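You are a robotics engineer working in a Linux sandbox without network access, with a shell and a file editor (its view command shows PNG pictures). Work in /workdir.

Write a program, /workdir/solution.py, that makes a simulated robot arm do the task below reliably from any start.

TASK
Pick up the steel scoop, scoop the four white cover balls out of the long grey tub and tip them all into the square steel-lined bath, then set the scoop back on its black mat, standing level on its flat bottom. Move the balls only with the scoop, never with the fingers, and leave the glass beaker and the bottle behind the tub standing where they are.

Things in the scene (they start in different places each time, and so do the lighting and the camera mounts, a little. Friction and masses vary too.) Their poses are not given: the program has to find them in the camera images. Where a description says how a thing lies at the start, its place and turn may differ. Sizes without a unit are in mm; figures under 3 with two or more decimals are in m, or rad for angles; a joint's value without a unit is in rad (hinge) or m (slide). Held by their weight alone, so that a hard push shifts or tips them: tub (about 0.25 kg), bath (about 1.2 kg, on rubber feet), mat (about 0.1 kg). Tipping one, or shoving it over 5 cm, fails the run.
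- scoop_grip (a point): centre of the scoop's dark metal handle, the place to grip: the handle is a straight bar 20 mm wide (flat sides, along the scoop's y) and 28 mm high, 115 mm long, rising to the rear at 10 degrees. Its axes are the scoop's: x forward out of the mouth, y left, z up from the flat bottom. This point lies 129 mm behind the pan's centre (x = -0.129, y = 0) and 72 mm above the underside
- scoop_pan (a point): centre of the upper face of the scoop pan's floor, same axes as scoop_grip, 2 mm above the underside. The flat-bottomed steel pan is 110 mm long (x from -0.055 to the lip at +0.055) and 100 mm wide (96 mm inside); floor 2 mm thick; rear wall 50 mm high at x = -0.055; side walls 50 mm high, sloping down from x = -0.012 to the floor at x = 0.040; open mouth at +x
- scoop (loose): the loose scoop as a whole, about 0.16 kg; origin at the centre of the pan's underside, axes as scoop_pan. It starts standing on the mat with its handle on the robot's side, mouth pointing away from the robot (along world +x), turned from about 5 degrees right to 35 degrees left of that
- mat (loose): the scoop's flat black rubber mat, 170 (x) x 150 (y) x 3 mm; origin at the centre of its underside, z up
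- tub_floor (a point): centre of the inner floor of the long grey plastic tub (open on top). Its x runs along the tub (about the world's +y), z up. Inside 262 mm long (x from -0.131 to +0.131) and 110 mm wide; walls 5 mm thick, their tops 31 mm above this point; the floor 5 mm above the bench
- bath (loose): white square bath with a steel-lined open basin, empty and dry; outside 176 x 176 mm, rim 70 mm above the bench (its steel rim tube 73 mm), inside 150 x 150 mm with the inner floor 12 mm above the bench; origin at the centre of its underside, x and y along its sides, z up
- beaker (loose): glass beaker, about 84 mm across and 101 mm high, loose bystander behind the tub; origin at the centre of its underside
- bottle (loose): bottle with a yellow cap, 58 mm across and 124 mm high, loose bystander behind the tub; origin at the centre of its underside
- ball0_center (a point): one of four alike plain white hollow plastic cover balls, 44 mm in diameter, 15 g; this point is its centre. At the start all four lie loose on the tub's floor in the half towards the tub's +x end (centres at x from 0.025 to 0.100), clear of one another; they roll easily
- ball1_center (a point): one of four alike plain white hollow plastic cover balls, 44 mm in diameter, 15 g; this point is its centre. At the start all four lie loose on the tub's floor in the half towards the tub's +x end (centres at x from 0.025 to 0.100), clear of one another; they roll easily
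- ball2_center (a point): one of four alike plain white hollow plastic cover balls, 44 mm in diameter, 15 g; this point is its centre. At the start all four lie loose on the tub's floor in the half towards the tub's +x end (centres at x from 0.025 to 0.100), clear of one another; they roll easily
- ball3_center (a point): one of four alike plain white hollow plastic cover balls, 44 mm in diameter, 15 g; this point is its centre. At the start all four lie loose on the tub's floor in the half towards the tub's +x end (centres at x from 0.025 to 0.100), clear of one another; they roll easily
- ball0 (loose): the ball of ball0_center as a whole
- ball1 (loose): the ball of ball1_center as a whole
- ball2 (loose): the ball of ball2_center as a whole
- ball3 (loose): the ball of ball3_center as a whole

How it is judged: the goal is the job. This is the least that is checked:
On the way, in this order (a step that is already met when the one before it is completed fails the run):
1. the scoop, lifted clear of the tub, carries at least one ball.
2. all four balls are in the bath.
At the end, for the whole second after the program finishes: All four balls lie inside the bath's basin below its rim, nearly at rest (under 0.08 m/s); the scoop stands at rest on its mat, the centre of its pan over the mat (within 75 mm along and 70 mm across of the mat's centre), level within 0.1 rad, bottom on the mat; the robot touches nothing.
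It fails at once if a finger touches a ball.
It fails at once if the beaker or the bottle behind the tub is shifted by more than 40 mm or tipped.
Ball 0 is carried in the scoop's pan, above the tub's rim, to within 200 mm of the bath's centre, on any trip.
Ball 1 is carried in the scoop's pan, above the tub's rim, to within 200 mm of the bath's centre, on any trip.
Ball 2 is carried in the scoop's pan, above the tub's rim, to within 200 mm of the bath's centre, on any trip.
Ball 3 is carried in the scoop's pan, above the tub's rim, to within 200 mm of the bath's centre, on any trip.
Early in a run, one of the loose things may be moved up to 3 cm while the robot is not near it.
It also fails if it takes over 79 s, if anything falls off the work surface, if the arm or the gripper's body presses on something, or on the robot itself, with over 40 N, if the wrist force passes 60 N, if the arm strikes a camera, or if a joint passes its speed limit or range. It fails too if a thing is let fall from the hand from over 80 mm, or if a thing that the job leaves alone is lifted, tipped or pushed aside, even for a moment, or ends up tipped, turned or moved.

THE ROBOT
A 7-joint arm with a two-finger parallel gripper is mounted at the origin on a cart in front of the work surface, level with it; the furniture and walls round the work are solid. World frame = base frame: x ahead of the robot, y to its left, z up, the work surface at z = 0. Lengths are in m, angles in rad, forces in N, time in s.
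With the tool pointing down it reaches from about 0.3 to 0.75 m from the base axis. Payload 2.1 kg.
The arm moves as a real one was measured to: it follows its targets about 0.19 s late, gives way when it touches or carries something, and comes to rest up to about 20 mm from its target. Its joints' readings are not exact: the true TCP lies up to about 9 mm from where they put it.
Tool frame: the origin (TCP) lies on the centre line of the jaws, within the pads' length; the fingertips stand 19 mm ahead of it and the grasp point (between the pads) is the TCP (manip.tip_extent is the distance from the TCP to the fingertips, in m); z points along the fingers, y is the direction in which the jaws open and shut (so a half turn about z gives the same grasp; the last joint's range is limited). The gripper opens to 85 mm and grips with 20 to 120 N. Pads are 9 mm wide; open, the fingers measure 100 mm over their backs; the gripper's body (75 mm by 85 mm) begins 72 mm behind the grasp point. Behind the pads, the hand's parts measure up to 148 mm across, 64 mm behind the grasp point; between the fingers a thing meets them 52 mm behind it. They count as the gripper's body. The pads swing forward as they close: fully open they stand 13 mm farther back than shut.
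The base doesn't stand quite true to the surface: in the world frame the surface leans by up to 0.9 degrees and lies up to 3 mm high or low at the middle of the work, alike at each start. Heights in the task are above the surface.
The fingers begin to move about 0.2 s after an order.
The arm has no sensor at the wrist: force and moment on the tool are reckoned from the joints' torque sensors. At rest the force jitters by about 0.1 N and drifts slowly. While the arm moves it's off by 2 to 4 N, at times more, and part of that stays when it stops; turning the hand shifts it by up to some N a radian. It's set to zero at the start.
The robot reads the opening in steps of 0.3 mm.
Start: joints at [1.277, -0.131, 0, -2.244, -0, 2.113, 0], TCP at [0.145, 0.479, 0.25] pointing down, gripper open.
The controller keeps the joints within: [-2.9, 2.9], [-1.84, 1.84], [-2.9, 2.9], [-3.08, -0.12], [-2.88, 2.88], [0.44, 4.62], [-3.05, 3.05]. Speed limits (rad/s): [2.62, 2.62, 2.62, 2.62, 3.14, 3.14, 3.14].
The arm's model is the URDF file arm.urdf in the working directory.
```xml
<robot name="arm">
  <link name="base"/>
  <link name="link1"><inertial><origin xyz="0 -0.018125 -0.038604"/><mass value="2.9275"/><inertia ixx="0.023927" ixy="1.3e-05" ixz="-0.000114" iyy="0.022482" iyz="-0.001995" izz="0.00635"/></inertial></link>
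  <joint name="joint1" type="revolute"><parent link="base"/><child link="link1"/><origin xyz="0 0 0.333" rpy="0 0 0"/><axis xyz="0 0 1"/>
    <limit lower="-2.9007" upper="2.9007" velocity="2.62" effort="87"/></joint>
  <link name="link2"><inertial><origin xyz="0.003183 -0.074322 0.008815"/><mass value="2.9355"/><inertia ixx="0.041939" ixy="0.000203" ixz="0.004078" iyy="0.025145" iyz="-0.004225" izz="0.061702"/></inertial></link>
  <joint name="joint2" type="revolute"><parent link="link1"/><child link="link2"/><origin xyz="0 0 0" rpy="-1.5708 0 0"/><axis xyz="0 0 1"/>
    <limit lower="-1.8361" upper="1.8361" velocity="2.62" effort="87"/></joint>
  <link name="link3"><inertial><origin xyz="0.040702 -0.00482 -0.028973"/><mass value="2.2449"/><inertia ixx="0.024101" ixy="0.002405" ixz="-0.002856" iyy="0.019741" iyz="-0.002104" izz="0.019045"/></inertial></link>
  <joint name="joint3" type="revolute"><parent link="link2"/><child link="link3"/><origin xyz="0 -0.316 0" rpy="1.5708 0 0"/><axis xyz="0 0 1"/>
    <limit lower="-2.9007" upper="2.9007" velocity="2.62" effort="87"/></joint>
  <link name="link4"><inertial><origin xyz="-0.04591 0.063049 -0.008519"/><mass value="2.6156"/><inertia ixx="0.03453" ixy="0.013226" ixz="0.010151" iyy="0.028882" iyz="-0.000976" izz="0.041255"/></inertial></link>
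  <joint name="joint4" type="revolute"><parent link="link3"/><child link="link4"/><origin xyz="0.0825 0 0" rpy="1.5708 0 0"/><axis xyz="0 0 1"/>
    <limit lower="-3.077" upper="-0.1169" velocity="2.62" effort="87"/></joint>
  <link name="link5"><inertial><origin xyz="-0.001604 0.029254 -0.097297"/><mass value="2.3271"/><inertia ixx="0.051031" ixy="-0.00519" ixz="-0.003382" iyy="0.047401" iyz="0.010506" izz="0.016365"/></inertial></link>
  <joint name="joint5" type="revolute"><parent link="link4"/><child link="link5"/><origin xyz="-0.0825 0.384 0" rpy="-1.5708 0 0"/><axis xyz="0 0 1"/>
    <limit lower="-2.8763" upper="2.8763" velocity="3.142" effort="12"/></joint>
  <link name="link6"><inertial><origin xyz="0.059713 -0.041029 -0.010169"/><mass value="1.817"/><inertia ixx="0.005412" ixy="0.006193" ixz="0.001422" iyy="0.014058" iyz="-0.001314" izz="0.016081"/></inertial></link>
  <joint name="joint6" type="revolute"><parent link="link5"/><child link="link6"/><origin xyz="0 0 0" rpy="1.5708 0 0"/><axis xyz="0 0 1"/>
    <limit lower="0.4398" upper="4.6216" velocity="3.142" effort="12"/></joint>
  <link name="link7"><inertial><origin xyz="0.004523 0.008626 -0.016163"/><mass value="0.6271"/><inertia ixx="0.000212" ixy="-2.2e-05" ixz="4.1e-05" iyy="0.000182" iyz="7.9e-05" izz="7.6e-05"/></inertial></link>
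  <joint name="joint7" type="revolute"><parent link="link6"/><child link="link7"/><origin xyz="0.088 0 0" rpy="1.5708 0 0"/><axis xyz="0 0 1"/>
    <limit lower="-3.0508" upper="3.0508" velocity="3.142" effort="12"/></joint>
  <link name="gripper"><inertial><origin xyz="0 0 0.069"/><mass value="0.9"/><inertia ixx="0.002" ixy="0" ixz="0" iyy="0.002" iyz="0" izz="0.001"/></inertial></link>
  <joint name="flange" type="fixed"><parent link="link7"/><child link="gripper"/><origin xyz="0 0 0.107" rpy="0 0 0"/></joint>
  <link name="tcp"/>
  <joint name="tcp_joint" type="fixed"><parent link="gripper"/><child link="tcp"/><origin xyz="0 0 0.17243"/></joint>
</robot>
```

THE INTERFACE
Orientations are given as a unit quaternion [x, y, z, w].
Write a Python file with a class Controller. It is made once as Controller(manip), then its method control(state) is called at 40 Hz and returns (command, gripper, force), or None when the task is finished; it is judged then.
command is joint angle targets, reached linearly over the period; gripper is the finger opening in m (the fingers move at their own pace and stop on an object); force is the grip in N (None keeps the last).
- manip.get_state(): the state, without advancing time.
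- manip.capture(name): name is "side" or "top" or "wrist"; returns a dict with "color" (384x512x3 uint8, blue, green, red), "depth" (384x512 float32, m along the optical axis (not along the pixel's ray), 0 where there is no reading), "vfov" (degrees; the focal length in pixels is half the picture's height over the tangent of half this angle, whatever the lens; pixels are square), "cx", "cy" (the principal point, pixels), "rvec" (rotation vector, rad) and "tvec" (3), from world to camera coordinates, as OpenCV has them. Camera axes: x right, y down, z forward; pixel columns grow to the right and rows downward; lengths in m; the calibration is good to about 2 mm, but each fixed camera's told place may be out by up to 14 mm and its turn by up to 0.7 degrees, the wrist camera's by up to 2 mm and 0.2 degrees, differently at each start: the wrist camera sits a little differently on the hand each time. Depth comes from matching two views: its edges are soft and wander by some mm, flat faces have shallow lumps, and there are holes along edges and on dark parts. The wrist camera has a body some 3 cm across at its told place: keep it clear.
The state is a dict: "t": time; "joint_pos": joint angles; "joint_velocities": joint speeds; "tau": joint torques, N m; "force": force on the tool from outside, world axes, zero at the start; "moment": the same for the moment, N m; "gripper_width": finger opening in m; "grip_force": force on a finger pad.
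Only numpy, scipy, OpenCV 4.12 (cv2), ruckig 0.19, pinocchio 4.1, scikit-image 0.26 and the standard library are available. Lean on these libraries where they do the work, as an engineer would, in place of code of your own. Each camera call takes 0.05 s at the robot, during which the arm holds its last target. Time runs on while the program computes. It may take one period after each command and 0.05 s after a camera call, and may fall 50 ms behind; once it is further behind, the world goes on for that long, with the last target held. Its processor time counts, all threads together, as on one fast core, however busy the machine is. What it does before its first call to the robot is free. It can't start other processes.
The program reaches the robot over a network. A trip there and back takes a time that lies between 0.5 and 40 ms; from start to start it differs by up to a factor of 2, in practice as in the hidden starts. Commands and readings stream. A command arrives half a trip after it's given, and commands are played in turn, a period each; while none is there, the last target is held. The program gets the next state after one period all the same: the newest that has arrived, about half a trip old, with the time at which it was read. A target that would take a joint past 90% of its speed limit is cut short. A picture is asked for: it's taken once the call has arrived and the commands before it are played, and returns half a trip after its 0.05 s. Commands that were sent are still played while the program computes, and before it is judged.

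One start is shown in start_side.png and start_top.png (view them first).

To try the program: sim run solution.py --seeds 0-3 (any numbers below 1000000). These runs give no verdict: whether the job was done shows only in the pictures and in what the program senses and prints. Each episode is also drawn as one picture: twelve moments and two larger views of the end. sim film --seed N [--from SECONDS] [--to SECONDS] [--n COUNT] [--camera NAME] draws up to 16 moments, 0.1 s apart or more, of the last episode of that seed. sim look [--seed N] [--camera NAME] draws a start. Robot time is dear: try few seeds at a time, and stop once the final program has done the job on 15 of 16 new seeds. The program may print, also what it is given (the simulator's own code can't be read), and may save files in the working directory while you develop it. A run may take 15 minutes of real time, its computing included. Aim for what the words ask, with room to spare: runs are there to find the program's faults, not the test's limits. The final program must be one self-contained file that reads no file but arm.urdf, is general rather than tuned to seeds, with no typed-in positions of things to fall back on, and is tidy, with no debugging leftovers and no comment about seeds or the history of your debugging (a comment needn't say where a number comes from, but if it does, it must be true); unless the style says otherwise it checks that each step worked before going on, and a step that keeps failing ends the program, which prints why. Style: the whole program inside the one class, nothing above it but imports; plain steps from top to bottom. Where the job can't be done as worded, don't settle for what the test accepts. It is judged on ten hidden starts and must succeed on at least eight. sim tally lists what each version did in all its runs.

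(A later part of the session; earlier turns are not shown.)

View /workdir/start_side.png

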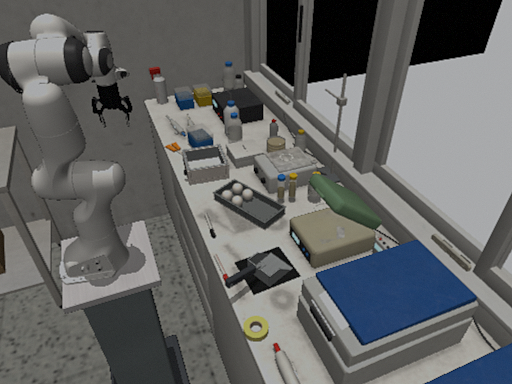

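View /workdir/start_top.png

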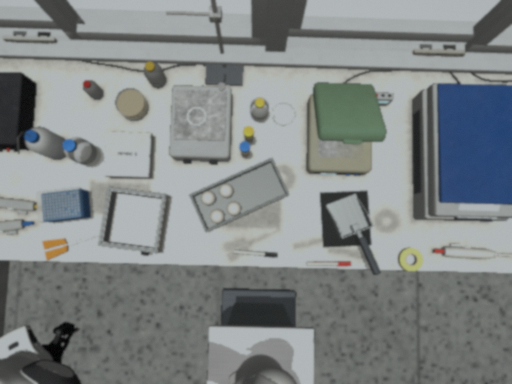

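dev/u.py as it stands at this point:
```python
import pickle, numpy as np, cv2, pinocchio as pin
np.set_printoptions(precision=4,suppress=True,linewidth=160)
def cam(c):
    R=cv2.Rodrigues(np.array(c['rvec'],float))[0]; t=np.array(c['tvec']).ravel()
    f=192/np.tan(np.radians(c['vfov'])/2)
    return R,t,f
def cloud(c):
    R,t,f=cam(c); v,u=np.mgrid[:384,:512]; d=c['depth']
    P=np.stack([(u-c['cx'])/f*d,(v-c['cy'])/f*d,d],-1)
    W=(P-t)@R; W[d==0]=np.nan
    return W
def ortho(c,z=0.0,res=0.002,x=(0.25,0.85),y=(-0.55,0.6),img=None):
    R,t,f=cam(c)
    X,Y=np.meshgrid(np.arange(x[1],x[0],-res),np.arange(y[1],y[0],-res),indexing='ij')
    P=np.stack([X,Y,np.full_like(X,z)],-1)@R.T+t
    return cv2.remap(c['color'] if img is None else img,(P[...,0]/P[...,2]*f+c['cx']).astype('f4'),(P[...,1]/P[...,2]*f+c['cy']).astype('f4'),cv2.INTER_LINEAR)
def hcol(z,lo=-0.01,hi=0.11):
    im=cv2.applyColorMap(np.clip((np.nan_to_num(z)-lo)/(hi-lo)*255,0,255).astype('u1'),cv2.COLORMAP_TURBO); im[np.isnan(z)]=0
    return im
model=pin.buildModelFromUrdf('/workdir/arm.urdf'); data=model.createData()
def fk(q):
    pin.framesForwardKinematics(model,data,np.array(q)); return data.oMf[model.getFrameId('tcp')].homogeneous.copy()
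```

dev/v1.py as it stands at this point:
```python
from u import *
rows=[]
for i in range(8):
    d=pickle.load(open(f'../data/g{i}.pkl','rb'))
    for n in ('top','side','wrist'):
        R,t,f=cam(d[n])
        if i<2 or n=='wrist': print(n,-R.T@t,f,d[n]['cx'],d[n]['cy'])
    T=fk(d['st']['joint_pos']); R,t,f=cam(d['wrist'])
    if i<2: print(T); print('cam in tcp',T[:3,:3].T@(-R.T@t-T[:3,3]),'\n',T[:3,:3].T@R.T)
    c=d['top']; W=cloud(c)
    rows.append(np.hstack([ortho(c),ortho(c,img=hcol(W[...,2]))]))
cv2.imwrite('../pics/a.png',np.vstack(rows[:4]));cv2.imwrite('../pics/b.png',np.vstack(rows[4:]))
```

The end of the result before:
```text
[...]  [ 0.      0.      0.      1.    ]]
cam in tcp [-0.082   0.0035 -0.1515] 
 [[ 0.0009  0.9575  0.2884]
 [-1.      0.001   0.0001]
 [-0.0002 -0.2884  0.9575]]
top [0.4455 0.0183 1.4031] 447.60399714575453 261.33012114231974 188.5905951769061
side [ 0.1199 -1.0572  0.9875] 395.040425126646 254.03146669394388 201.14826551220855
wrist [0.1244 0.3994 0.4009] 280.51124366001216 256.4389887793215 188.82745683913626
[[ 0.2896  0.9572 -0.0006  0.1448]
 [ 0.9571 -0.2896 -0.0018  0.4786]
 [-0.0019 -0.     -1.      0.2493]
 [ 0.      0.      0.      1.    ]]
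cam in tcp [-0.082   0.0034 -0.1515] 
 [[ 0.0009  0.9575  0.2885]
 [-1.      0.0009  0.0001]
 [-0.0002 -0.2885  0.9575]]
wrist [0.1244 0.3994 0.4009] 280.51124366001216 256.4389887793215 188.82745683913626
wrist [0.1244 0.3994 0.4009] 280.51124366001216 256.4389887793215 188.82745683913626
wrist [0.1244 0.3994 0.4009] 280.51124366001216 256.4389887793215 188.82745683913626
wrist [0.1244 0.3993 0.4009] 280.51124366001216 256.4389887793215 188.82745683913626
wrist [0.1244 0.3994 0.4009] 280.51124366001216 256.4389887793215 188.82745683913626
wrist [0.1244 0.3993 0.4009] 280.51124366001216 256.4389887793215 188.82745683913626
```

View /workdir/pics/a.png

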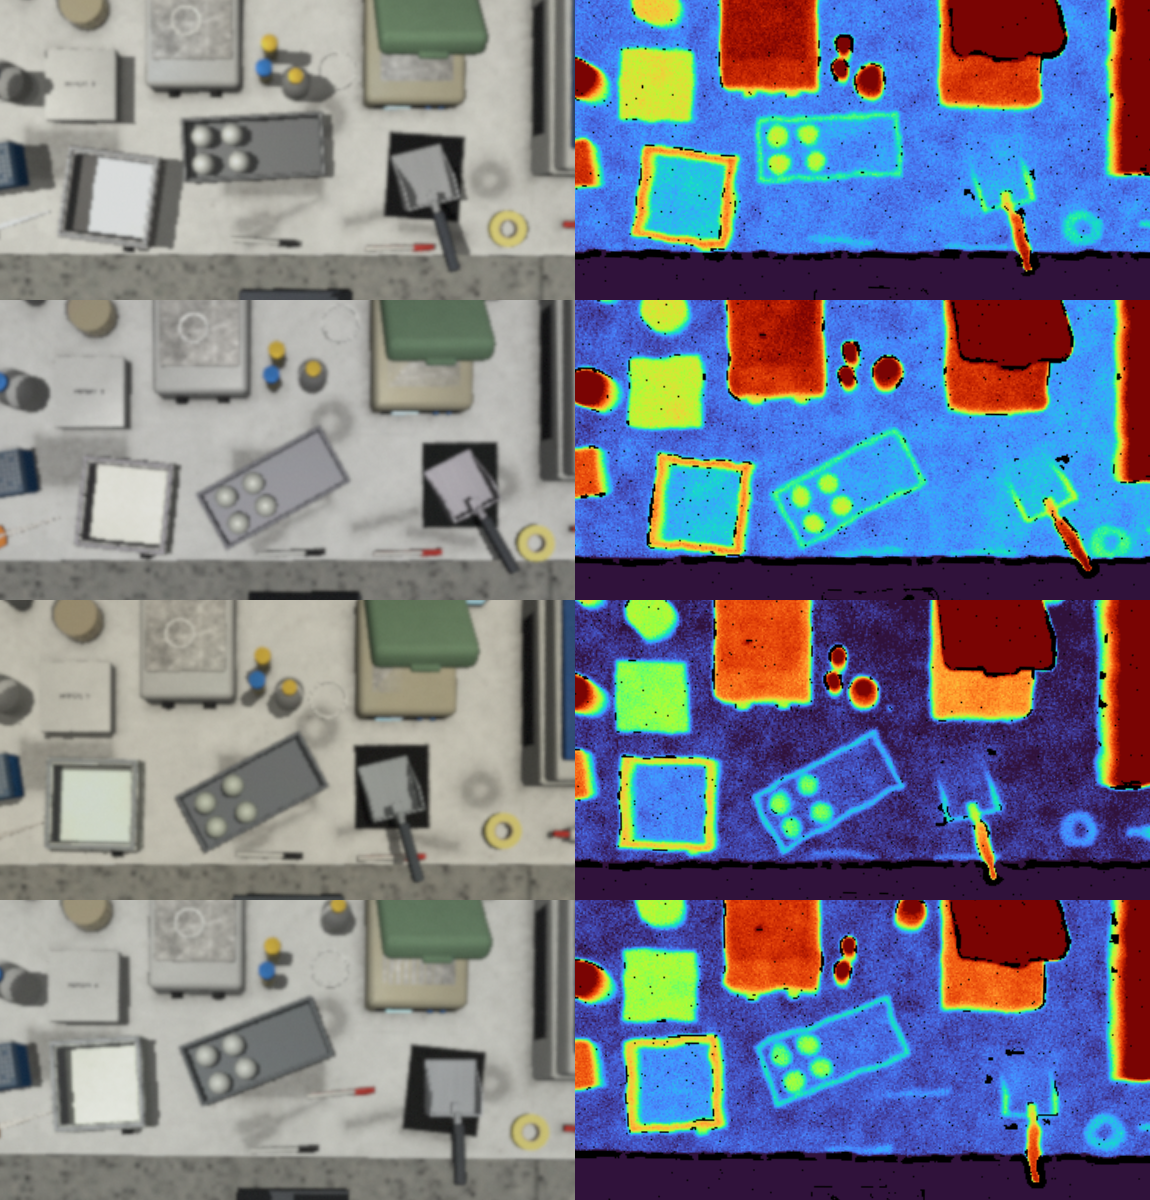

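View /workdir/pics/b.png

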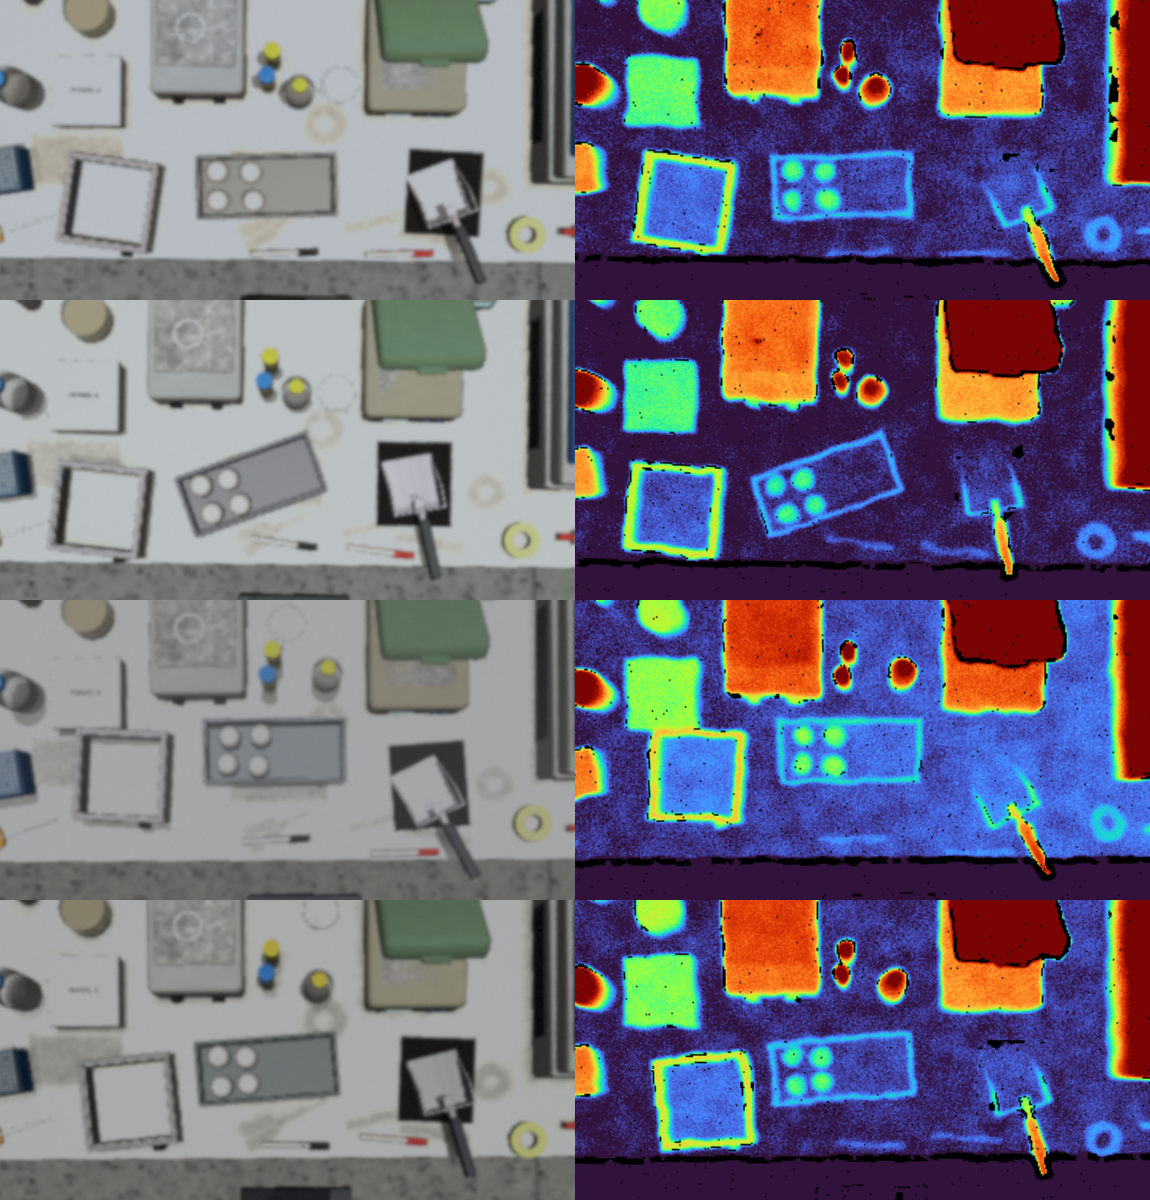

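```bash
cd /workdir/dev; cat > v2.py <<'E'
from u import *
import time
from scipy.spatial.transform import Rotation as Rot
def plane(P):
    z=P[:,2]; h,e=np.histogram(z,np.arange(-0.04,0.04,0.004)); z0=e[np.argmax(h)]+0.002
    A=np.c_[P[:,:2],np.ones(len(P))]; c=np.array([0,0,z0])
    for tol in (0.012,0.008,0.005,0.005):
        k=abs(z-A@c)<tol; c=np.linalg.lstsq(A[k],z[k],rcond=None)[0]
    return c
def rect(hx,hy,cx=0):
    return np.array([[cx+hx,hy],[cx-hx,hy],[cx-hx,-hy],[cx+hx,-hy]])
res=0.004
def match(H,parts,yaws):
    best=(-9,)
    n=52
    for yaw in yaws:
        Rz=Rot.from_euler('z',yaw).as_matrix()[:2,:2]
        g=np.mgrid[-n:n+1,-n:n+1].reshape(2,-1).T*res@Rz
        x,y=g.T
        S=0
        for img,f in parts:
            K=f(x,y).reshape(2*n+1,-1).astype('f4'); 
            S=S+cv2.filter2D(img,-1,K/K.sum(),borderType=cv2.BORDER_CONSTANT)
        i=np.unravel_index(np.argmax(S),S.shape)
        if S[i]/len(parts)>best[0]: best=(S[i]/len(parts),0.2+i[0]*res,-0.7+i[1]*res,np.degrees(yaw))
    return np.array(best)
for i in range(8):
    d=pickle.load(open(f'../data/g{i}.pkl','rb'))
    t=time.time()
    W=cloud(d['top']); k=np.isfinite(W[...,0]); P=W[k]; G=d['top']['color'].max(2)[k]
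    k=(P[:,0]>0.2)&(P[:,0]<0.8)&(abs(P[:,1])<0.7)&(P[:,2]>-0.05); P=P[k]; G=G[k]
    c=plane(P); h=P[:,2]-P[:,:2]@c[:2]-c[2]
    H=np.zeros((150,350),'f4'); o=np.argsort(h); ij=((P[:,:2]-[0.2,-0.7])/res+0.5).astype(int).clip(0,[149,349])
    H[ij[o,0],ij[o,1]]=h[o]
    band=lambda a,b:((H>=a)&(H<b)).astype('f4')
    box=lambda x,y,a,b:np.maximum(abs(x)-a,abs(y)-b)
    tub=match(H,[(band(0.014,0.045),lambda x,y:abs(box(x,y,.1335,.0575))<.003),(band(-1,0.014),lambda x,y:(abs(box(x,y,.1335,.0575)-.016)<.003)|(box(x+.06,y,.055,.04)<0))],np.radians(np.arange(45,136,3)))
    bath=match(H,[(band(0.05,0.085),lambda x,y:abs(box(x,y,.081,.081))<.004),(band(0.004,0.03),lambda x,y:box(x,y,.06,.06)<0)],np.radians(np.arange(45,136,4)))
    sc=match(H,[(band(0.055,0.11),lambda x,y:box(x+.129,y,.055,.007)<0),(band(-1,0.02),lambda x,y:(box(x-.01,y,.04,.03)<0)|(box(x+.135,abs(y)-.03,.05,.008)<0)),(band(0.015,0.06),lambda x,y:(abs(box(x,y,.054,.049))<.003)&(x<0))],np.radians(np.arange(-30,61,3)))
    print(i,c,tub,bath,sc,round(time.time()-t,2))
E
python v2.py
```

```text
0 [-0.0017 -0.0002  0.0104] [ 0.9675  0.552   0.092  93.    ] [ 0.9553  0.456   0.364  81.    ] [ 0.8972  0.496  -0.244  12.    ] 0.44
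1 [-0.01   -0.0125  0.0165] [  0.9668   0.476    0.052  117.    ] [ 0.9668  0.44    0.332  85.    ] [ 0.9141  0.48   -0.312  27.    ] 0.43
2 [-0.0102  0.0044  0.0004] [  0.963   0.468   0.096 120.   ] [ 0.9567  0.444   0.396  89.    ] [ 0.91   0.476 -0.176 15.   ] 0.44
3 [-0.0073 -0.0034  0.0053] [  0.9698   0.548    0.088  111.    ] [ 0.9455  0.48    0.384  93.    ] [ 0.9078  0.476  -0.3    -3.    ] 0.42
4 [-0.0075 -0.0039 -0.0024] [ 0.9778  0.48    0.068  93.    ] [ 0.9565  0.444   0.368  81.    ] [ 0.8966  0.468  -0.28   18.    ] 0.42
5 [-0.0103 -0.003  -0.0045] [  0.9686   0.48     0.096  111.    ] [ 0.941  0.432  0.388 85.   ] [ 0.8938  0.484  -0.224   9.    ] 0.42
6 [-0.001  -0.0111  0.0013] [ 0.9727  0.548   0.052  90.    ] [ 0.9463  0.496   0.344  89.    ] [ 0.8834  0.468  -0.248  24.    ] 0.42
7 [ 0.0045 -0.0038 -0.008 ] [ 0.9663  0.512   0.068  93.    ] [ 0.9532  0.448   0.328  93.    ] [ 0.8771  0.488  -0.276  12.    ] 0.42
```

```bash
cd /workdir/dev; cat > look.py <<'E'
import pickle, glob, numpy as np, pinocchio as pin, cv2, sys
from scipy.spatial.transform import Rotation as Rot
def pose(p,yaw=0,pitch=0):
    T=np.eye(4); T[:3,:3]=Rot.from_euler('ZY',[yaw,pitch],degrees=True).as_matrix(); T[:3,3]=p; return T
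GRIP=pose([-.129,0,.072],0,-25)@np.diag([-1.,1,-1,1])
class Controller:
    def __init__(s,m):
        s.m=m; s.model=pin.buildModelFromUrdf('arm.urdf'); s.data=s.model.createData(); s.f=s.model.getFrameId('tcp'); s.g=s.run(); s.log=[]; s.caps=[]
    def control(s,st):
        s.st=st
        q=next(s.g,None)
        if q is None:
            n=len(glob.glob('/workdir/data/l*.pkl')); pickle.dump((s.log,s.caps),open(f'/workdir/data/l{n}_{np.random.default_rng().integers(999)}.pkl','wb')); return None
        s.log.append((st,q.copy()))
        return q,0.085,40
    def ik(s,T,q):
        q=q.copy()
        for _ in range(200):
            J=pin.computeFrameJacobian(s.model,s.data,q,s.f,pin.LOCAL_WORLD_ALIGNED); pin.framesForwardKinematics(s.model,s.data,q); M=s.data.oMf[s.f]
            e=np.r_[T[:3,3]-M.translation,pin.log3(T[:3,:3]@M.rotation.T)]
            Ji=np.linalg.pinv(J); n=np.zeros(7); n[2]=-q[2]; n[4]=-0.3*q[4]
            d=Ji@e+0.3*(n-Ji@J@n); q+=d*min(1,0.2/abs(d).max())
        return q
    def go(s,T,dur,q0=None):
        q=s.ik(T,s.q if q0 is None else np.array(q0)); a=s.q.copy(); n=int(dur*40); print(q.round(2))
        for i in range(1,n+1):
            u=i/n; s.q=a+(q-a)*(10*u**3-15*u**4+6*u**5); yield s.q
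        for i in range(36): yield s.q
        s.caps.append((s.st,s.m.capture('wrist')))
    def run(s):
        s.q=np.array(s.st['joint_pos']); s.caps.append((s.st,s.m.capture('top')))
        yield from s.go(pose([.46,.34,.17],90)@GRIP,3,[.5,0,0,-2.2,0,2.2,1.8])
        yield from s.go(pose([.5,.08,.15],105)@GRIP,2)
        yield from s.go(pose([.48,-.26,.17],15)@GRIP,3)
        yield from s.go(pose([.42,-.27,.12],15)@GRIP,1.5)
        # slow small ramps to see stiction
        for d in ([0,0.01,0],[0,0,0.01],[0,-0.01,0]):
            pin.framesForwardKinematics(s.model,s.data,s.q); T=s.data.oMf[s.f].homogeneous.copy(); T[:3,3]+=d
            yield from s.go(T,1)
E
cd ..; python - <<'E'
import sys; sys.path.insert(0,'dev')
from look import *
c=Controller(None); q=np.array([.5,0,0,-2.2,0,2.2,1.8])
for T in [pose([.46,.34,.17],90),pose([.5,.08,.15],105),pose([.47,.0,.0],120,-12),pose([.56,.1,.0],90),pose([.46,.34,.1],90,40),pose([.48,-.26,.17],15),pose([.42,-.27,.12],15),pose([.46,-.17,0],-5),pose([.46,-.17,0],35),pose([.47,-.33,0],35)]:
    q=c.ik(T@GRIP,q); print(q.round(2))
E
```

```text
[ 0.29 -0.17 -0.03 -2.38  0.54  2.25  1.5 ]
[-0.27  0.16  0.02 -1.97  0.39  1.88  0.89]
[-0.45  0.72  0.06 -1.61  0.34  1.78  0.49]
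[-0.27  0.38  0.07 -2.09  0.55  2.3   0.96]
[ 0.66  0.13 -0.01 -1.95 -0.22  1.91  2.31]
[-0.78 -0.37 -0.07 -2.58  0.52  2.35  1.69]
[-0.89 -0.36 -0.08 -2.71  0.59  2.41  1.48]
[-0.3  -0.16  0.03 -2.89  1.79  3.06  1.19]
[-0.74  0.01  0.   -2.65  0.89  2.58  1.01]
[-1.05  0.31  0.07 -2.22  0.64  2.4   1.04]
```

```bash
cd /workdir; sed -i 's/,0,-25)/,0,-20)/' dev/look.py; sim run dev/look.py --seeds 1-2; ls data pics
```

```text
seed 1: ran (20.8 s)
  peaks (forces smoothed over 0.04 s; joint_speed as a share of its limit): {'wrist_N': 0.66, 'joint_speed': 0.31}
  printed:
    [ 0.32 -0.17 -0.03 -2.36  0.43  2.25  1.61]
    [-0.23  0.12  0.01 -2.01  0.33  1.94  0.94]
    [-0.76 -0.35 -0.06 -2.55  0.4   2.33  1.8 ]
    [-0.87 -0.36 -0.07 -2.69  0.46  2.41  1.61]
    [-0.85 -0.39 -0.07 -2.72  0.45  2.41  1.63]
    [-0.86 -0.41 -0.07 -2.7   0.44  2.38  1.65]
    [-0.88 -0.38 -0.07 -2.68  0.44  2.38  1.63]
seed 2: ran (20.77 s)
  peaks (forces smoothed over 0.04 s; joint_speed as a share of its limit): {'wrist_N': 0.67, 'joint_speed': 0.31}
  printed:
    [ 0.32 -0.17 -0.03 -2.36  0.43  2.25  1.61]
    [-0.23  0.12  0.01 -2.01  0.33  1.94  0.94]
    [-0.76 -0.35 -0.06 -2.55  0.4   2.33  1.8 ]
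    [-0.87 -0.36 -0.07 -2.69  0.46  2.41  1.61]
    [-0.85 -0.39 -0.07 -2.72  0.45  2.41  1.63]
    [-0.86 -0.41 -0.07 -2.7   0.44  2.38  1.65]
    [-0.88 -0.38 -0.07 -2.68  0.44  2.38  1.63]
seed 1 drawn, picture: /workdir/pics/film_10_1.png
seed 2 drawn, picture: /workdir/pics/film_10_2.png
2 run
data:
g0.pkl
g1.pkl
g2.pkl
g3.pkl
g4.pkl
g5.pkl
g6.pkl
g7.pkl
l0_545.pkl
l1_278.pkl

pics:
a.png
b.png
film_10_1.png
film_10_2.png
look_1.png
look_2.png
look_3.png
look_4.png
```

```bash
cd /workdir/dev; cat >> u.py <<'E'
def plot(t,series,path,w=1400,h=170):
    ims=[]
    cols=[(0,0,220),(0,150,0),(220,0,0),(0,150,200),(180,0,180),(150,150,0),(0,0,0)]
    for name,Y in series:
        Y=np.array(Y).reshape(len(t),-1); im=np.full((h,w,3),255,'u1'); lo,hi=np.nanmin(Y),np.nanmax(Y)+1e-9
        X=((t-t[0])/(t[-1]-t[0])*(w-70)+65)
        for s in range(int(t[0])+1,int(t[-1])+1):
            x=int((s-t[0])/(t[-1]-t[0])*(w-70)+65); cv2.line(im,(x,0),(x,h),(225,)*3); cv2.putText(im,str(s),(x,h-2),0,.3,(0,0,0))
        y0=int(h-8-(0-lo)/(hi-lo)*(h-16)); cv2.line(im,(65,y0),(w,y0),(180,)*3)
        for j in range(Y.shape[1]):
            cv2.polylines(im,[np.c_[X,h-8-(Y[:,j]-lo)/(hi-lo)*(h-16)].astype('i4')],0,cols[j],1,cv2.LINE_AA)
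        cv2.putText(im,f'{hi:.4g}',(0,12),0,.4,(0,0,0));cv2.putText(im,f'{lo:.4g}',(0,h-4),0,.4,(0,0,0));cv2.putText(im,name,(0,h//2),0,.45,(0,0,0)); im[-1]=0
        ims.append(im)
    cv2.imwrite(path,np.vstack(ims))
E
cat > v3.py <<'E'
from u import *
import glob
rows=[]
for f in sorted(glob.glob('../data/l*.pkl')):
    log,caps=pickle.load(open(f,'rb'))
    rows.append(np.hstack([c['color'] for s,c in caps[1:4]])); rows.append(np.hstack([hcol(cloud(c)[...,2]) for s,c in caps[1:4]]))
    t=np.array([s['t'] for s,q in log]); Q=np.array([s['joint_pos'] for s,q in log]); C=np.array([q for s,q in log])
    for s,c in caps[1:]:
        T=fk(s['joint_pos']); R,tt,_=cam(c); i=np.argmin(abs(t-s['t']))
        print((T[:3,:3].T@(-R.T@tt-T[:3,3])), (C[i-1]-Q[i])*1000, (fk(C[i-1])-T)[:3,3]*1000)
cv2.imwrite('../pics/a.png',np.vstack(rows))
Cd=np.array([np.interp(t-0.19,t,C[:,j]) for j in range(7)]).T
P=np.array([fk(q)[:3,3] for q in Q]);PC=np.array([fk(q)[:3,3] for q in Cd])
k=t>13.5
plot(t,[('cmd',C),('err',Cd-Q),('perr',PC-P),('F',[s['force'] for s,q in log]),('M',[s['moment'] for s,q in log])],'../pics/b.png')
E
python v3.py
```

View /workdir/pics/a.png

View /workdir/pics/b.png

```text
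[-0.082   0.0034 -0.1515] [ -3.3752 -29.3241   5.2284 -24.7999  18.7027  24.5178  16.7667] [-0.9525  1.1466  6.1573]
[-0.082   0.0034 -0.1515] [-18.1721  11.6072  15.458   30.5654  -8.1629 -37.3755  -9.0369] [ 0.518  -0.8518  5.0012]
[-0.082   0.0034 -0.1515] [ -1.5832 -29.1441   3.463  -22.5425  17.9846  24.6683  16.713 ] [0.7455 0.5987 5.8119]
[-0.082   0.0034 -0.1515] [ -4.1745 -30.0095   1.5606 -22.9846  25.3418  21.856  -25.7359] [-0.2261 -0.3863  5.2396]
[-0.082   0.0034 -0.1515] [ 13.052  -29.5203  -2.9764 -22.835   19.3966  26.766   -5.9795] [3.45   2.0338 5.0899]
[-0.082   0.0034 -0.1515] [  8.7124 -28.8922  -2.4656 -12.3335   3.5309  -1.8103  11.3893] [1.5225 4.2867 6.3985]
[-0.082   0.0034 -0.1515] [-7.1625 -1.1379  1.7396 13.3735  9.6058 -6.5965 -8.4646] [ 2.5924 -4.6649  6.4028]
[-0.082   0.0034 -0.1515] [ -3.3748 -29.3202   5.2156 -24.797   18.6986  24.525   16.7608] [-0.9471  1.1406  6.1571]
[-0.082   0.0034 -0.1515] [-18.1766  11.6067  15.4621  30.5775  -8.153  -37.3822  -9.0432] [ 0.522  -0.8504  5.0069]
[-0.082   0.0034 -0.1515] [ -1.585  -29.1447   3.4682 -22.5451  17.9868  24.6664  16.705 ] [0.7456 0.6011 5.8108]
[-0.082   0.0034 -0.1515] [ -4.1729 -30.0035   1.5718 -22.9859  25.348   21.8456 -25.7375] [-0.2236 -0.3788  5.2358]
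[-0.082   0.0034 -0.1515] [ 13.0438 -29.5258  -2.9745 -22.8393  19.3921  26.7652  -5.9809] [3.4468 2.0329 5.09  ]
[-0.082   0.0034 -0.1515] [  8.7005 -28.8961  -2.4581 -12.3318   3.5377  -1.8108  11.3871] [1.5223 4.2843 6.401 ]
[-0.082   0.0034 -0.1515] [-7.1628 -1.1375  1.7373 13.3673  9.6044 -6.5999 -8.4646] [ 2.5916 -4.663   6.4004]
```

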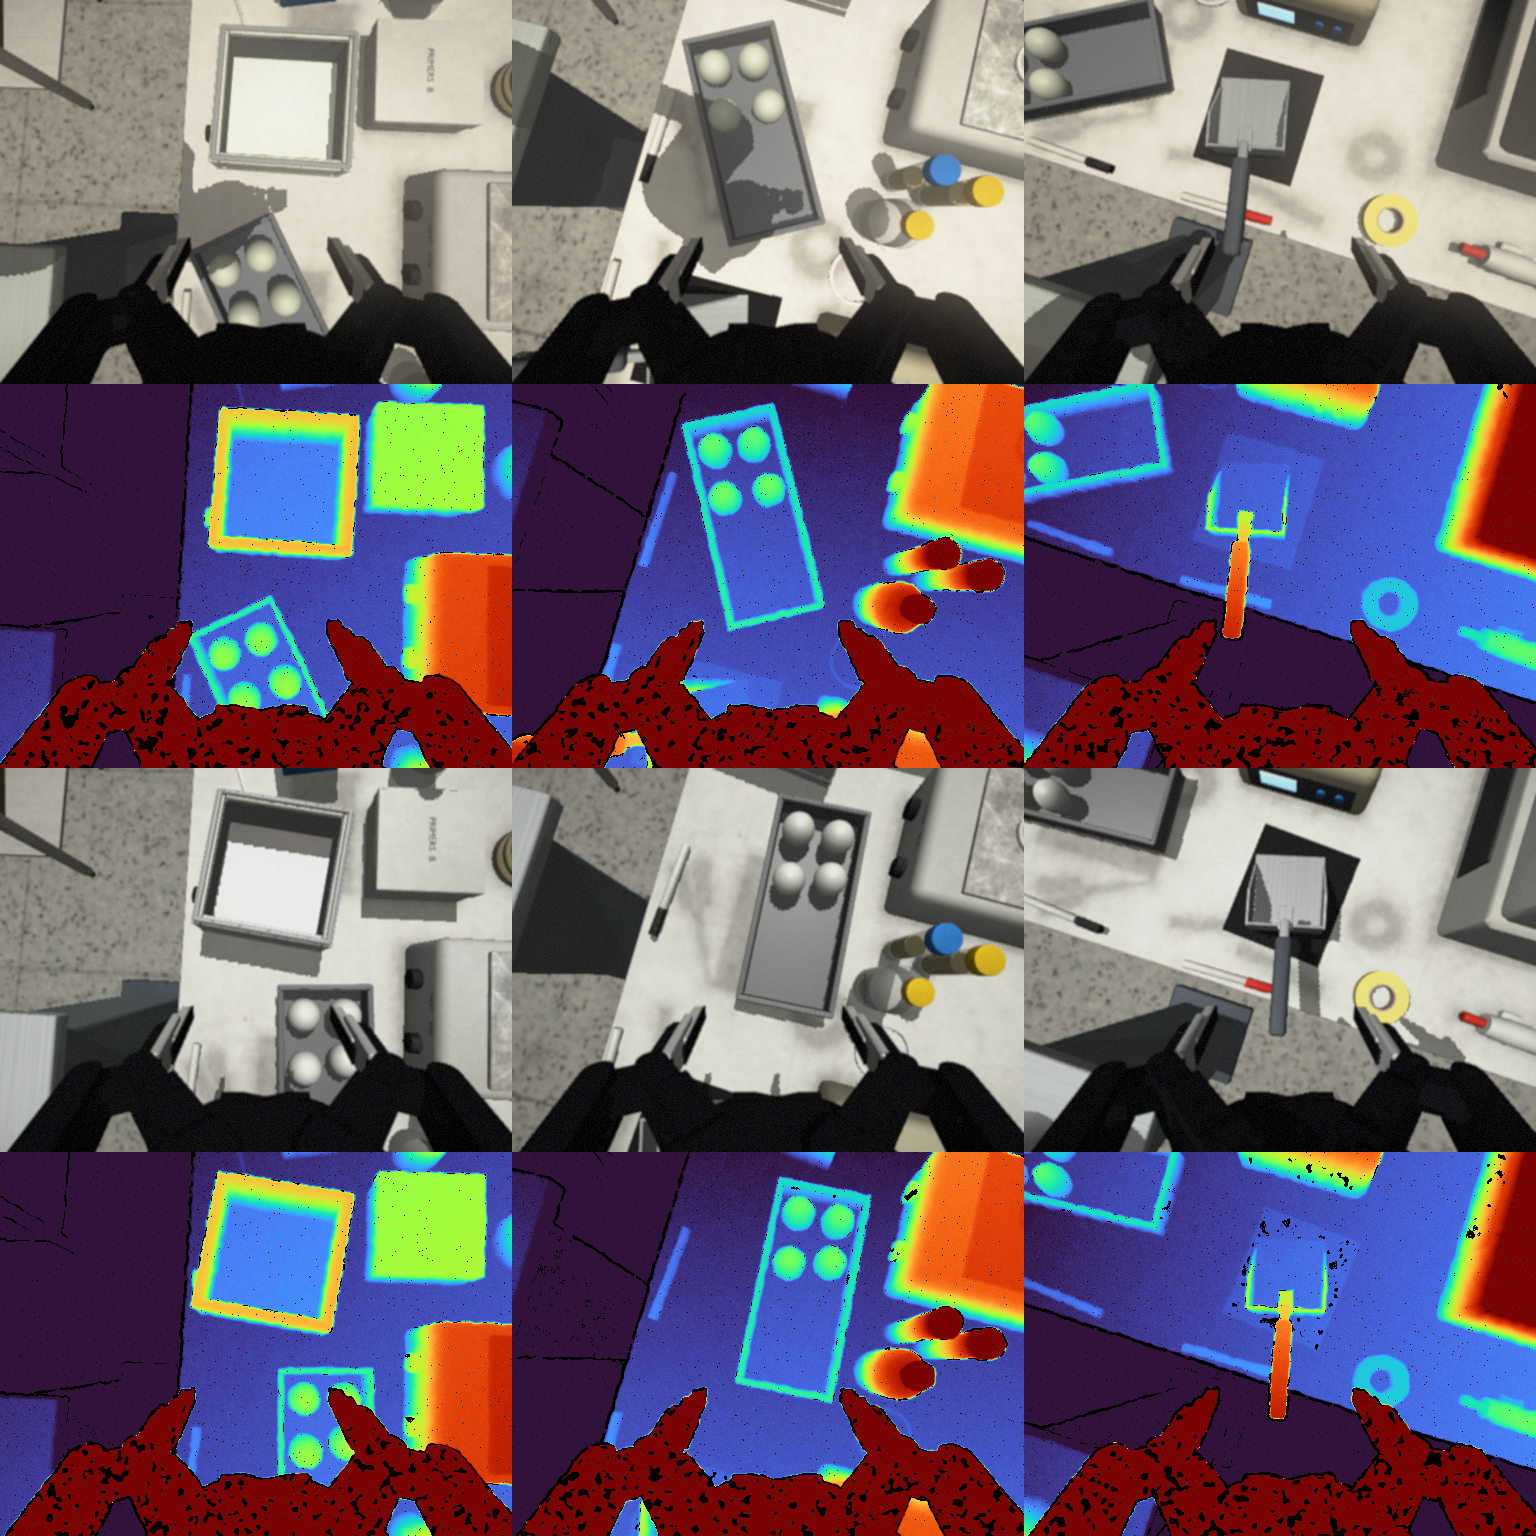

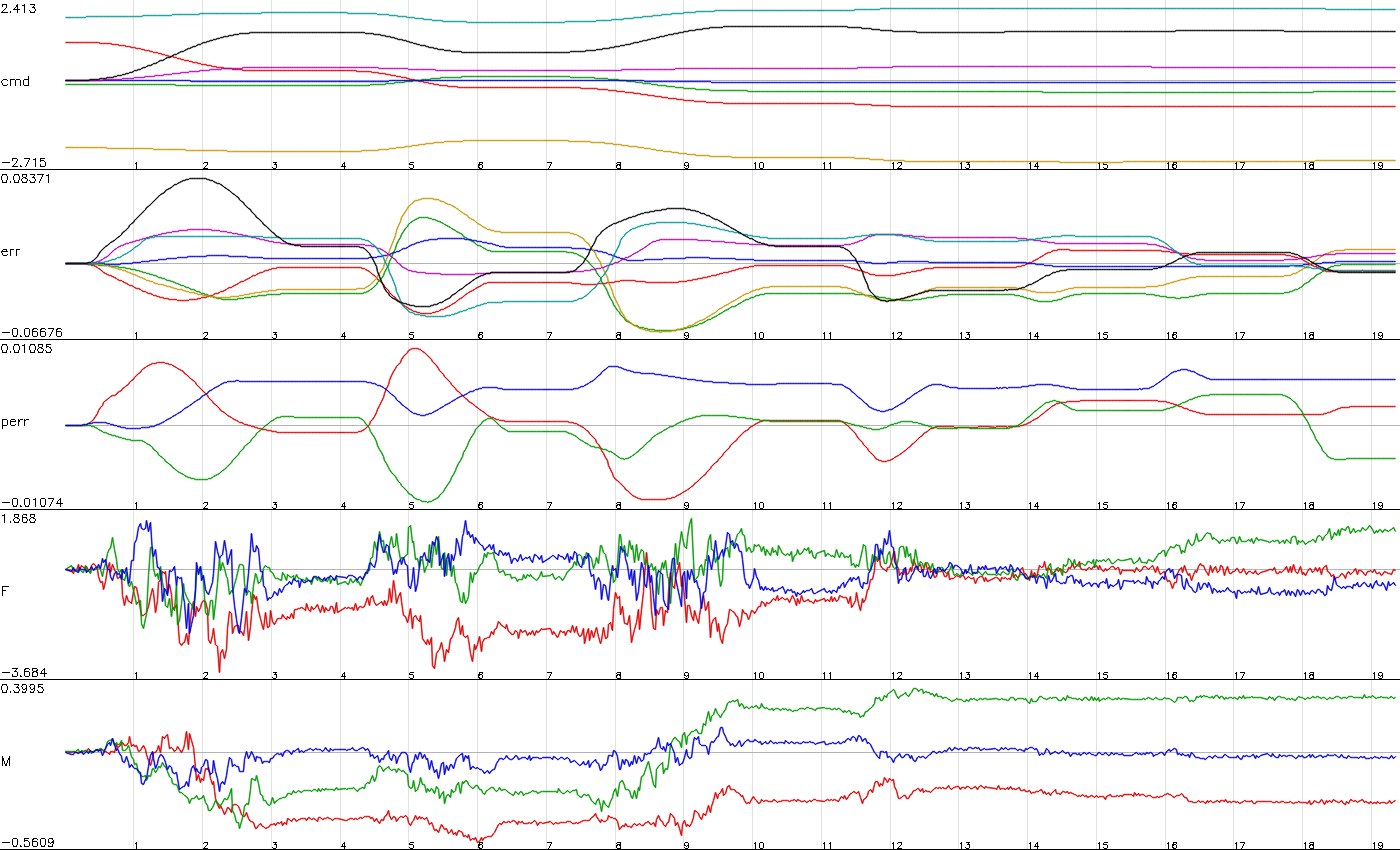

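```bash
cd /workdir/dev; cat > id.py <<'E'
from u import *
import glob
from scipy.signal import savgol_filter as sg
log,caps=pickle.load(open(sorted(glob.glob('../data/l*.pkl'))[0],'rb'))
t=np.array([s['t'] for s,q in log]); Q=np.array([s['joint_pos'] for s,q in log]); C=np.array([q for s,q in log]); TAU=np.array([s['tau'] for s,q in log])
print(np.unique(np.diff(t).round(3),return_counts=True))
tt=np.arange(0,t[-1],0.025); I=lambda Y,d=0:np.array([np.interp(tt-d,t,y) for y in Y.T]).T
Q=I(Q);V=sg(Q,7,3,1,0.025,axis=0);A=sg(Q,7,3,2,0.025,axis=0); Cd=I(C,0.05); TAU=I(TAU)
F=[];G=[]
fid=model.getFrameId('tcp')
for q,v,a,c in zip(Q,V,A,Cd):
    J=pin.computeFrameJacobian(model,data,q,fid,pin.LOCAL_WORLD_ALIGNED).copy()
    z=fk(q)[:3,2]; J[:3]+=np.cross(J[3:].T,-0.17243*z).T
    K=J.T@np.diag([400,400,400,15,15,15])@J+np.diag([40,30,50,25,35,25,10]); D=J.T@np.diag([37,37,37,2,2,2])@J+np.diag([4,6,5,5,3,2,1])
    g=pin.rnea(model,data,q,0*v,0*v).copy()
    F.append(K@(c-q)-D@v-pin.rnea(model,data,q,v,a)+g); G.append(g)
F=np.array(F)
plot(tt,[(f'j{j+1}',np.c_[F[:,j],np.tanh(V[:,j]/0.01)*.5,V[:,j]]) for j in range(7)]+[('tau',TAU-G)],'../pics/b.png',h=140)
E
python id.py
```

View /workdir/pics/b.png

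```text
(array([0.025, 0.092, 0.108, 0.117]), array([744,   1,   3,   3]))
```

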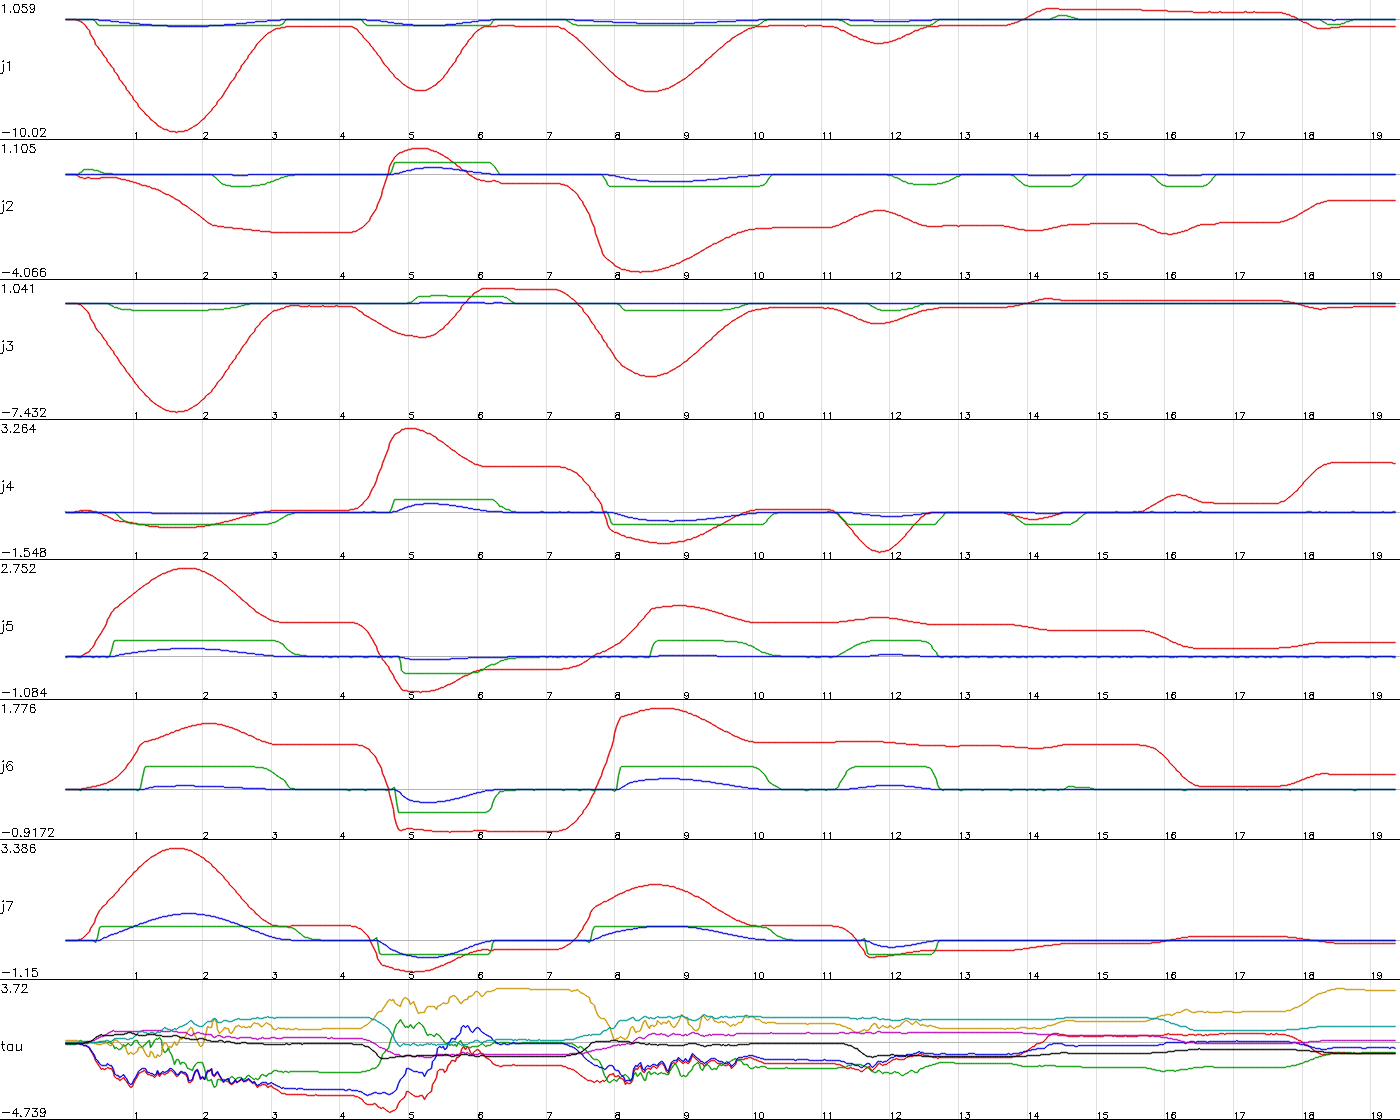

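```bash
cd /workdir/dev; cat > id2.py <<'E'
from u import *
import glob
from scipy.signal import savgol_filter as sg
log,caps=pickle.load(open(sorted(glob.glob('../data/l*.pkl'))[0],'rb'))
t=np.array([s['t'] for s,q in log]); Q=np.array([s['joint_pos'] for s,q in log]); C=np.array([q for s,q in log]); TAU=np.array([s['tau'] for s,q in log]);W=np.array([np.r_[s['force'],s['moment']] for s,q in log])
tt=np.arange(0,t[-1],0.025); I=lambda Y,d=0:np.array([np.interp(tt-d,t,y) for y in Y.T]).T
Q=I(Q);V=sg(Q,7,3,1,0.025,axis=0);A=sg(Q,7,3,2,0.025,axis=0); TAU=I(TAU);W=I(W)
fid=model.getFrameId('tcp')
for dl in (0.025,0.05,0.075,0.1):
  for off in (0,0.17243):
    X=[];Y=[]
    for q,v,a,c,tau,w in zip(Q,V,A,I(C,dl),TAU,W):
        J0=pin.computeFrameJacobian(model,data,q,fid,pin.LOCAL_WORLD_ALIGNED).copy(); J=J0.copy()
        z=fk(q)[:3,2]; J[:3]+=np.cross(J[3:].T,-off*z).T
        g=pin.rnea(model,data,q,0*v,0*v).copy(); e=c-q
        X.append(np.c_[np.diag(e),J[:3].T@J[:3]@e,J[3:].T@J[3:]@e,-np.diag(v),-J[:3].T@J[:3]@v,-J[3:].T@J[3:]@v,J0[:3].T@w[:3],J0[3:].T@w[3:],np.eye(7)]); Y.append(tau-g)
    X=np.vstack(X);Y=np.hstack(Y); p=np.linalg.lstsq(X,Y,rcond=None)[0]; print(dl,off,(X@p-Y).std().round(3),p.round(1))
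E
python id2.py
```

```text
0.025 0 0.271 [ 36.4  37.2  52.1  31.3  33.6  25.1   8.  119.    9.4   8.1   9.7  12.1   8.1   6.5   5.4   1.8  19.6   1.8  -0.9   0.1   0.6  -0.    0.5  -0.   -0.1  -0.6
  -0.6]
0.025 0.17243 0.263 [ 33.9  34.8  52.2  27.2  35.6  26.4   8.3 136.9   8.7   7.6   9.6  13.5   7.1   6.7   5.8   1.6  22.6   1.8  -0.9  -0.1   0.6  -0.    0.5   0.   -0.1  -0.6
  -0.5]
0.05 0 0.248 [ 42.   37.3  51.3  34.5  32.3  24.    8.7 144.9  11.8   8.4   9.1  12.2   8.6   5.6   4.5   1.8  21.3   2.   -0.9   0.1   0.6   0.1   0.5  -0.   -0.1  -0.6
  -0.6]
0.05 0.17243 0.233 [ 39.   34.2  50.6  28.9  34.4  25.6   8.8 173.7  11.4   7.9   9.1  13.9   7.2   5.7   5.    1.6  25.8   2.2  -0.9  -0.    0.6   0.1   0.5   0.   -0.1  -0.6
  -0.6]
0.075 0 0.23 [ 47.4  36.9  50.3  37.5  30.7  22.7   9.  176.4  14.1   8.4   8.3  11.9   8.8   4.6   3.5   1.7  22.5   2.1  -0.8   0.1   0.6   0.2   0.4  -0.1  -0.1  -0.6
  -0.7]
0.075 0.17243 0.204 [ 44.1  32.9  48.4  30.1  32.9  24.5   8.8 222.4  14.3   7.9   8.3  13.9   7.1   4.7   4.1   1.4  29.    2.4  -0.8  -0.    0.6   0.2   0.5  -0.   -0.1  -0.6
  -0.6]
0.1 0 0.22 [ 51.6  36.4  49.5  40.   29.2  21.5   8.8 210.2  15.7   8.    7.4  11.1   8.9   3.7   2.5   1.5  22.5   2.   -0.8   0.1   0.5   0.3   0.4  -0.1  -0.2  -0.6
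  -0.7]
0.1 0.17243 0.18 [ 48.6  31.   46.1  30.5  31.2  23.4   8.2 281.   16.8   7.5   7.6  13.5   6.9   3.6   3.2   1.1  31.2   2.5  -0.8  -0.    0.6   0.3   0.4  -0.1  -0.1  -0.5
  -0.6]
```

```bash
cd /workdir/dev; sed -i 's/for dl in (0.025,0.05,0.075,0.1)/for dl in (0.11,0.125,0.14,0.155,0.17)/; s/for off in (0,0.17243)/for off in (0.17243,)/' id2.py; python id2.py
cat > id3.py <<'E'
from u import *
import glob
log,caps=pickle.load(open(sorted(glob.glob('../data/l*.pkl'))[0],'rb'))
for s,q in log[:30]: print(s['t'],(q-log[0][1])[[0,6]],(s['joint_pos']-log[0][1])[[0,6]],s['tau'][[0,6]])
E
python id3.py
```

```text
0.11 0.17243 0.173 [ 50.1  30.3  45.3  30.3  30.6  23.1   7.8 306.2  17.6   7.3   7.3  13.2   6.7   3.2   2.8   1.   31.5   2.4  -0.8  -0.1   0.5   0.4   0.4  -0.1  -0.1  -0.5
  -0.6]
0.125 0.17243 0.168 [ 51.8  29.3  44.4  29.9  29.8  22.7   7.2 341.4  18.6   6.8   6.9  12.6   6.4   2.6   2.3   0.8  30.9   2.3  -0.8  -0.1   0.5   0.4   0.4  -0.1  -0.1  -0.5
  -0.6]
0.14 0.17243 0.169 [ 52.9  28.6  43.8  29.3  29.2  22.5   6.5 374.2  19.1   6.2   6.5  11.7   6.1   2.1   1.8   0.6  29.    2.1  -0.8  -0.1   0.4   0.5   0.3  -0.2  -0.1  -0.5
  -0.5]
0.155 0.17243 0.176 [ 53.4  28.1  43.5  28.5  28.9  22.5   6.  400.5  19.3   5.4   6.2  10.6   5.7   1.6   1.3   0.4  25.6   1.8  -0.7  -0.2   0.4   0.6   0.3  -0.2  -0.1  -0.5
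  -0.5]
0.17 0.17243 0.187 [ 53.3  27.9  43.6  27.7  28.8  22.6   5.6 419.7  19.1   4.6   5.8   9.4   5.2   1.2   0.9   0.3  21.1   1.5  -0.7  -0.2   0.4   0.6   0.3  -0.2  -0.1  -0.5
  -0.5]
0.0 [0. 0.] [ 0. -0.] [-0.0712 -0.0636]
0.0917 [-0.      0.0001] [0. 0.] [-0.0714 -0.0669]
0.1167 [-0.0001  0.0002] [ 0. -0.] [-0.0712 -0.0637]
0.1417 [-0.0003  0.0006] [-0. -0.] [-0.069  -0.0707]
0.1667 [-0.0006  0.0011] [0. 0.] [-0.0763 -0.0626]
0.1917 [-0.0011  0.0019] [ 0. -0.] [-0.0743 -0.0729]
0.2167 [-0.0017  0.0029] [-0. -0.] [-0.0916 -0.0556]
0.2417 [-0.0025  0.0043] [-0. -0.] [-0.1107 -0.0603]
0.2667 [-0.0036  0.006 ] [ 0. -0.] [-0.171  -0.0447]
0.2917 [-0.0049  0.0082] [ 0. -0.] [-0.2041 -0.0236]
0.3167 [-0.0064  0.0107] [ 0. -0.] [-0.2601 -0.0039]
0.3417 [-0.0082  0.0137] [ 0. -0.] [-0.3694  0.0352]
0.3667 [-0.0103  0.0172] [-0. -0.] [-0.5036  0.0766]
0.3917 [-0.0126  0.0212] [-0. -0.] [-0.6822  0.1339]
0.4167 [-0.0153  0.0258] [ 0. -0.] [-0.9678  0.2229]
0.4417 [-0.0184  0.0309] [-0. -0.] [-1.1921  0.3033]
0.4667 [-0.0217  0.0365] [-0.0001 -0.    ] [-1.3819  0.4024]
0.4917 [-0.0254  0.0427] [-0.0004  0.    ] [-1.5757  0.4867]
0.5167 [-0.0295  0.0496] [-0.0009  0.0004] [-1.8291  0.5225]
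0.5417 [-0.0339  0.057 ] [-0.0018  0.0016] [-1.8015  0.5089]
0.5667 [-0.0387  0.0651] [-0.0029  0.0036] [-1.806   0.5019]
0.5917 [-0.0439  0.0737] [-0.0045  0.0063] [-1.8848  0.5036]
0.6167 [-0.0494  0.0831] [-0.0064  0.0096] [-1.607   0.4485]
0.6417 [-0.0553  0.093 ] [-0.0086  0.0137] [-1.7957  0.4843]
0.6667 [-0.0616  0.1036] [-0.0112  0.0184] [-1.69    0.4745]
0.6917 [-0.0683  0.1149] [-0.0143  0.0237] [-1.9118  0.4855]
0.7167 [-0.0754  0.1268] [-0.0176  0.0297] [-2.2178  0.5195]
0.7417 [-0.0828  0.1393] [-0.0214  0.0361] [-2.5004  0.5522]
0.7667 [-0.0907  0.1525] [-0.0255  0.043 ] [-2.3755  0.5392]
0.7917 [-0.0989  0.1663] [-0.03    0.0505] [-2.5544  0.5689]
```

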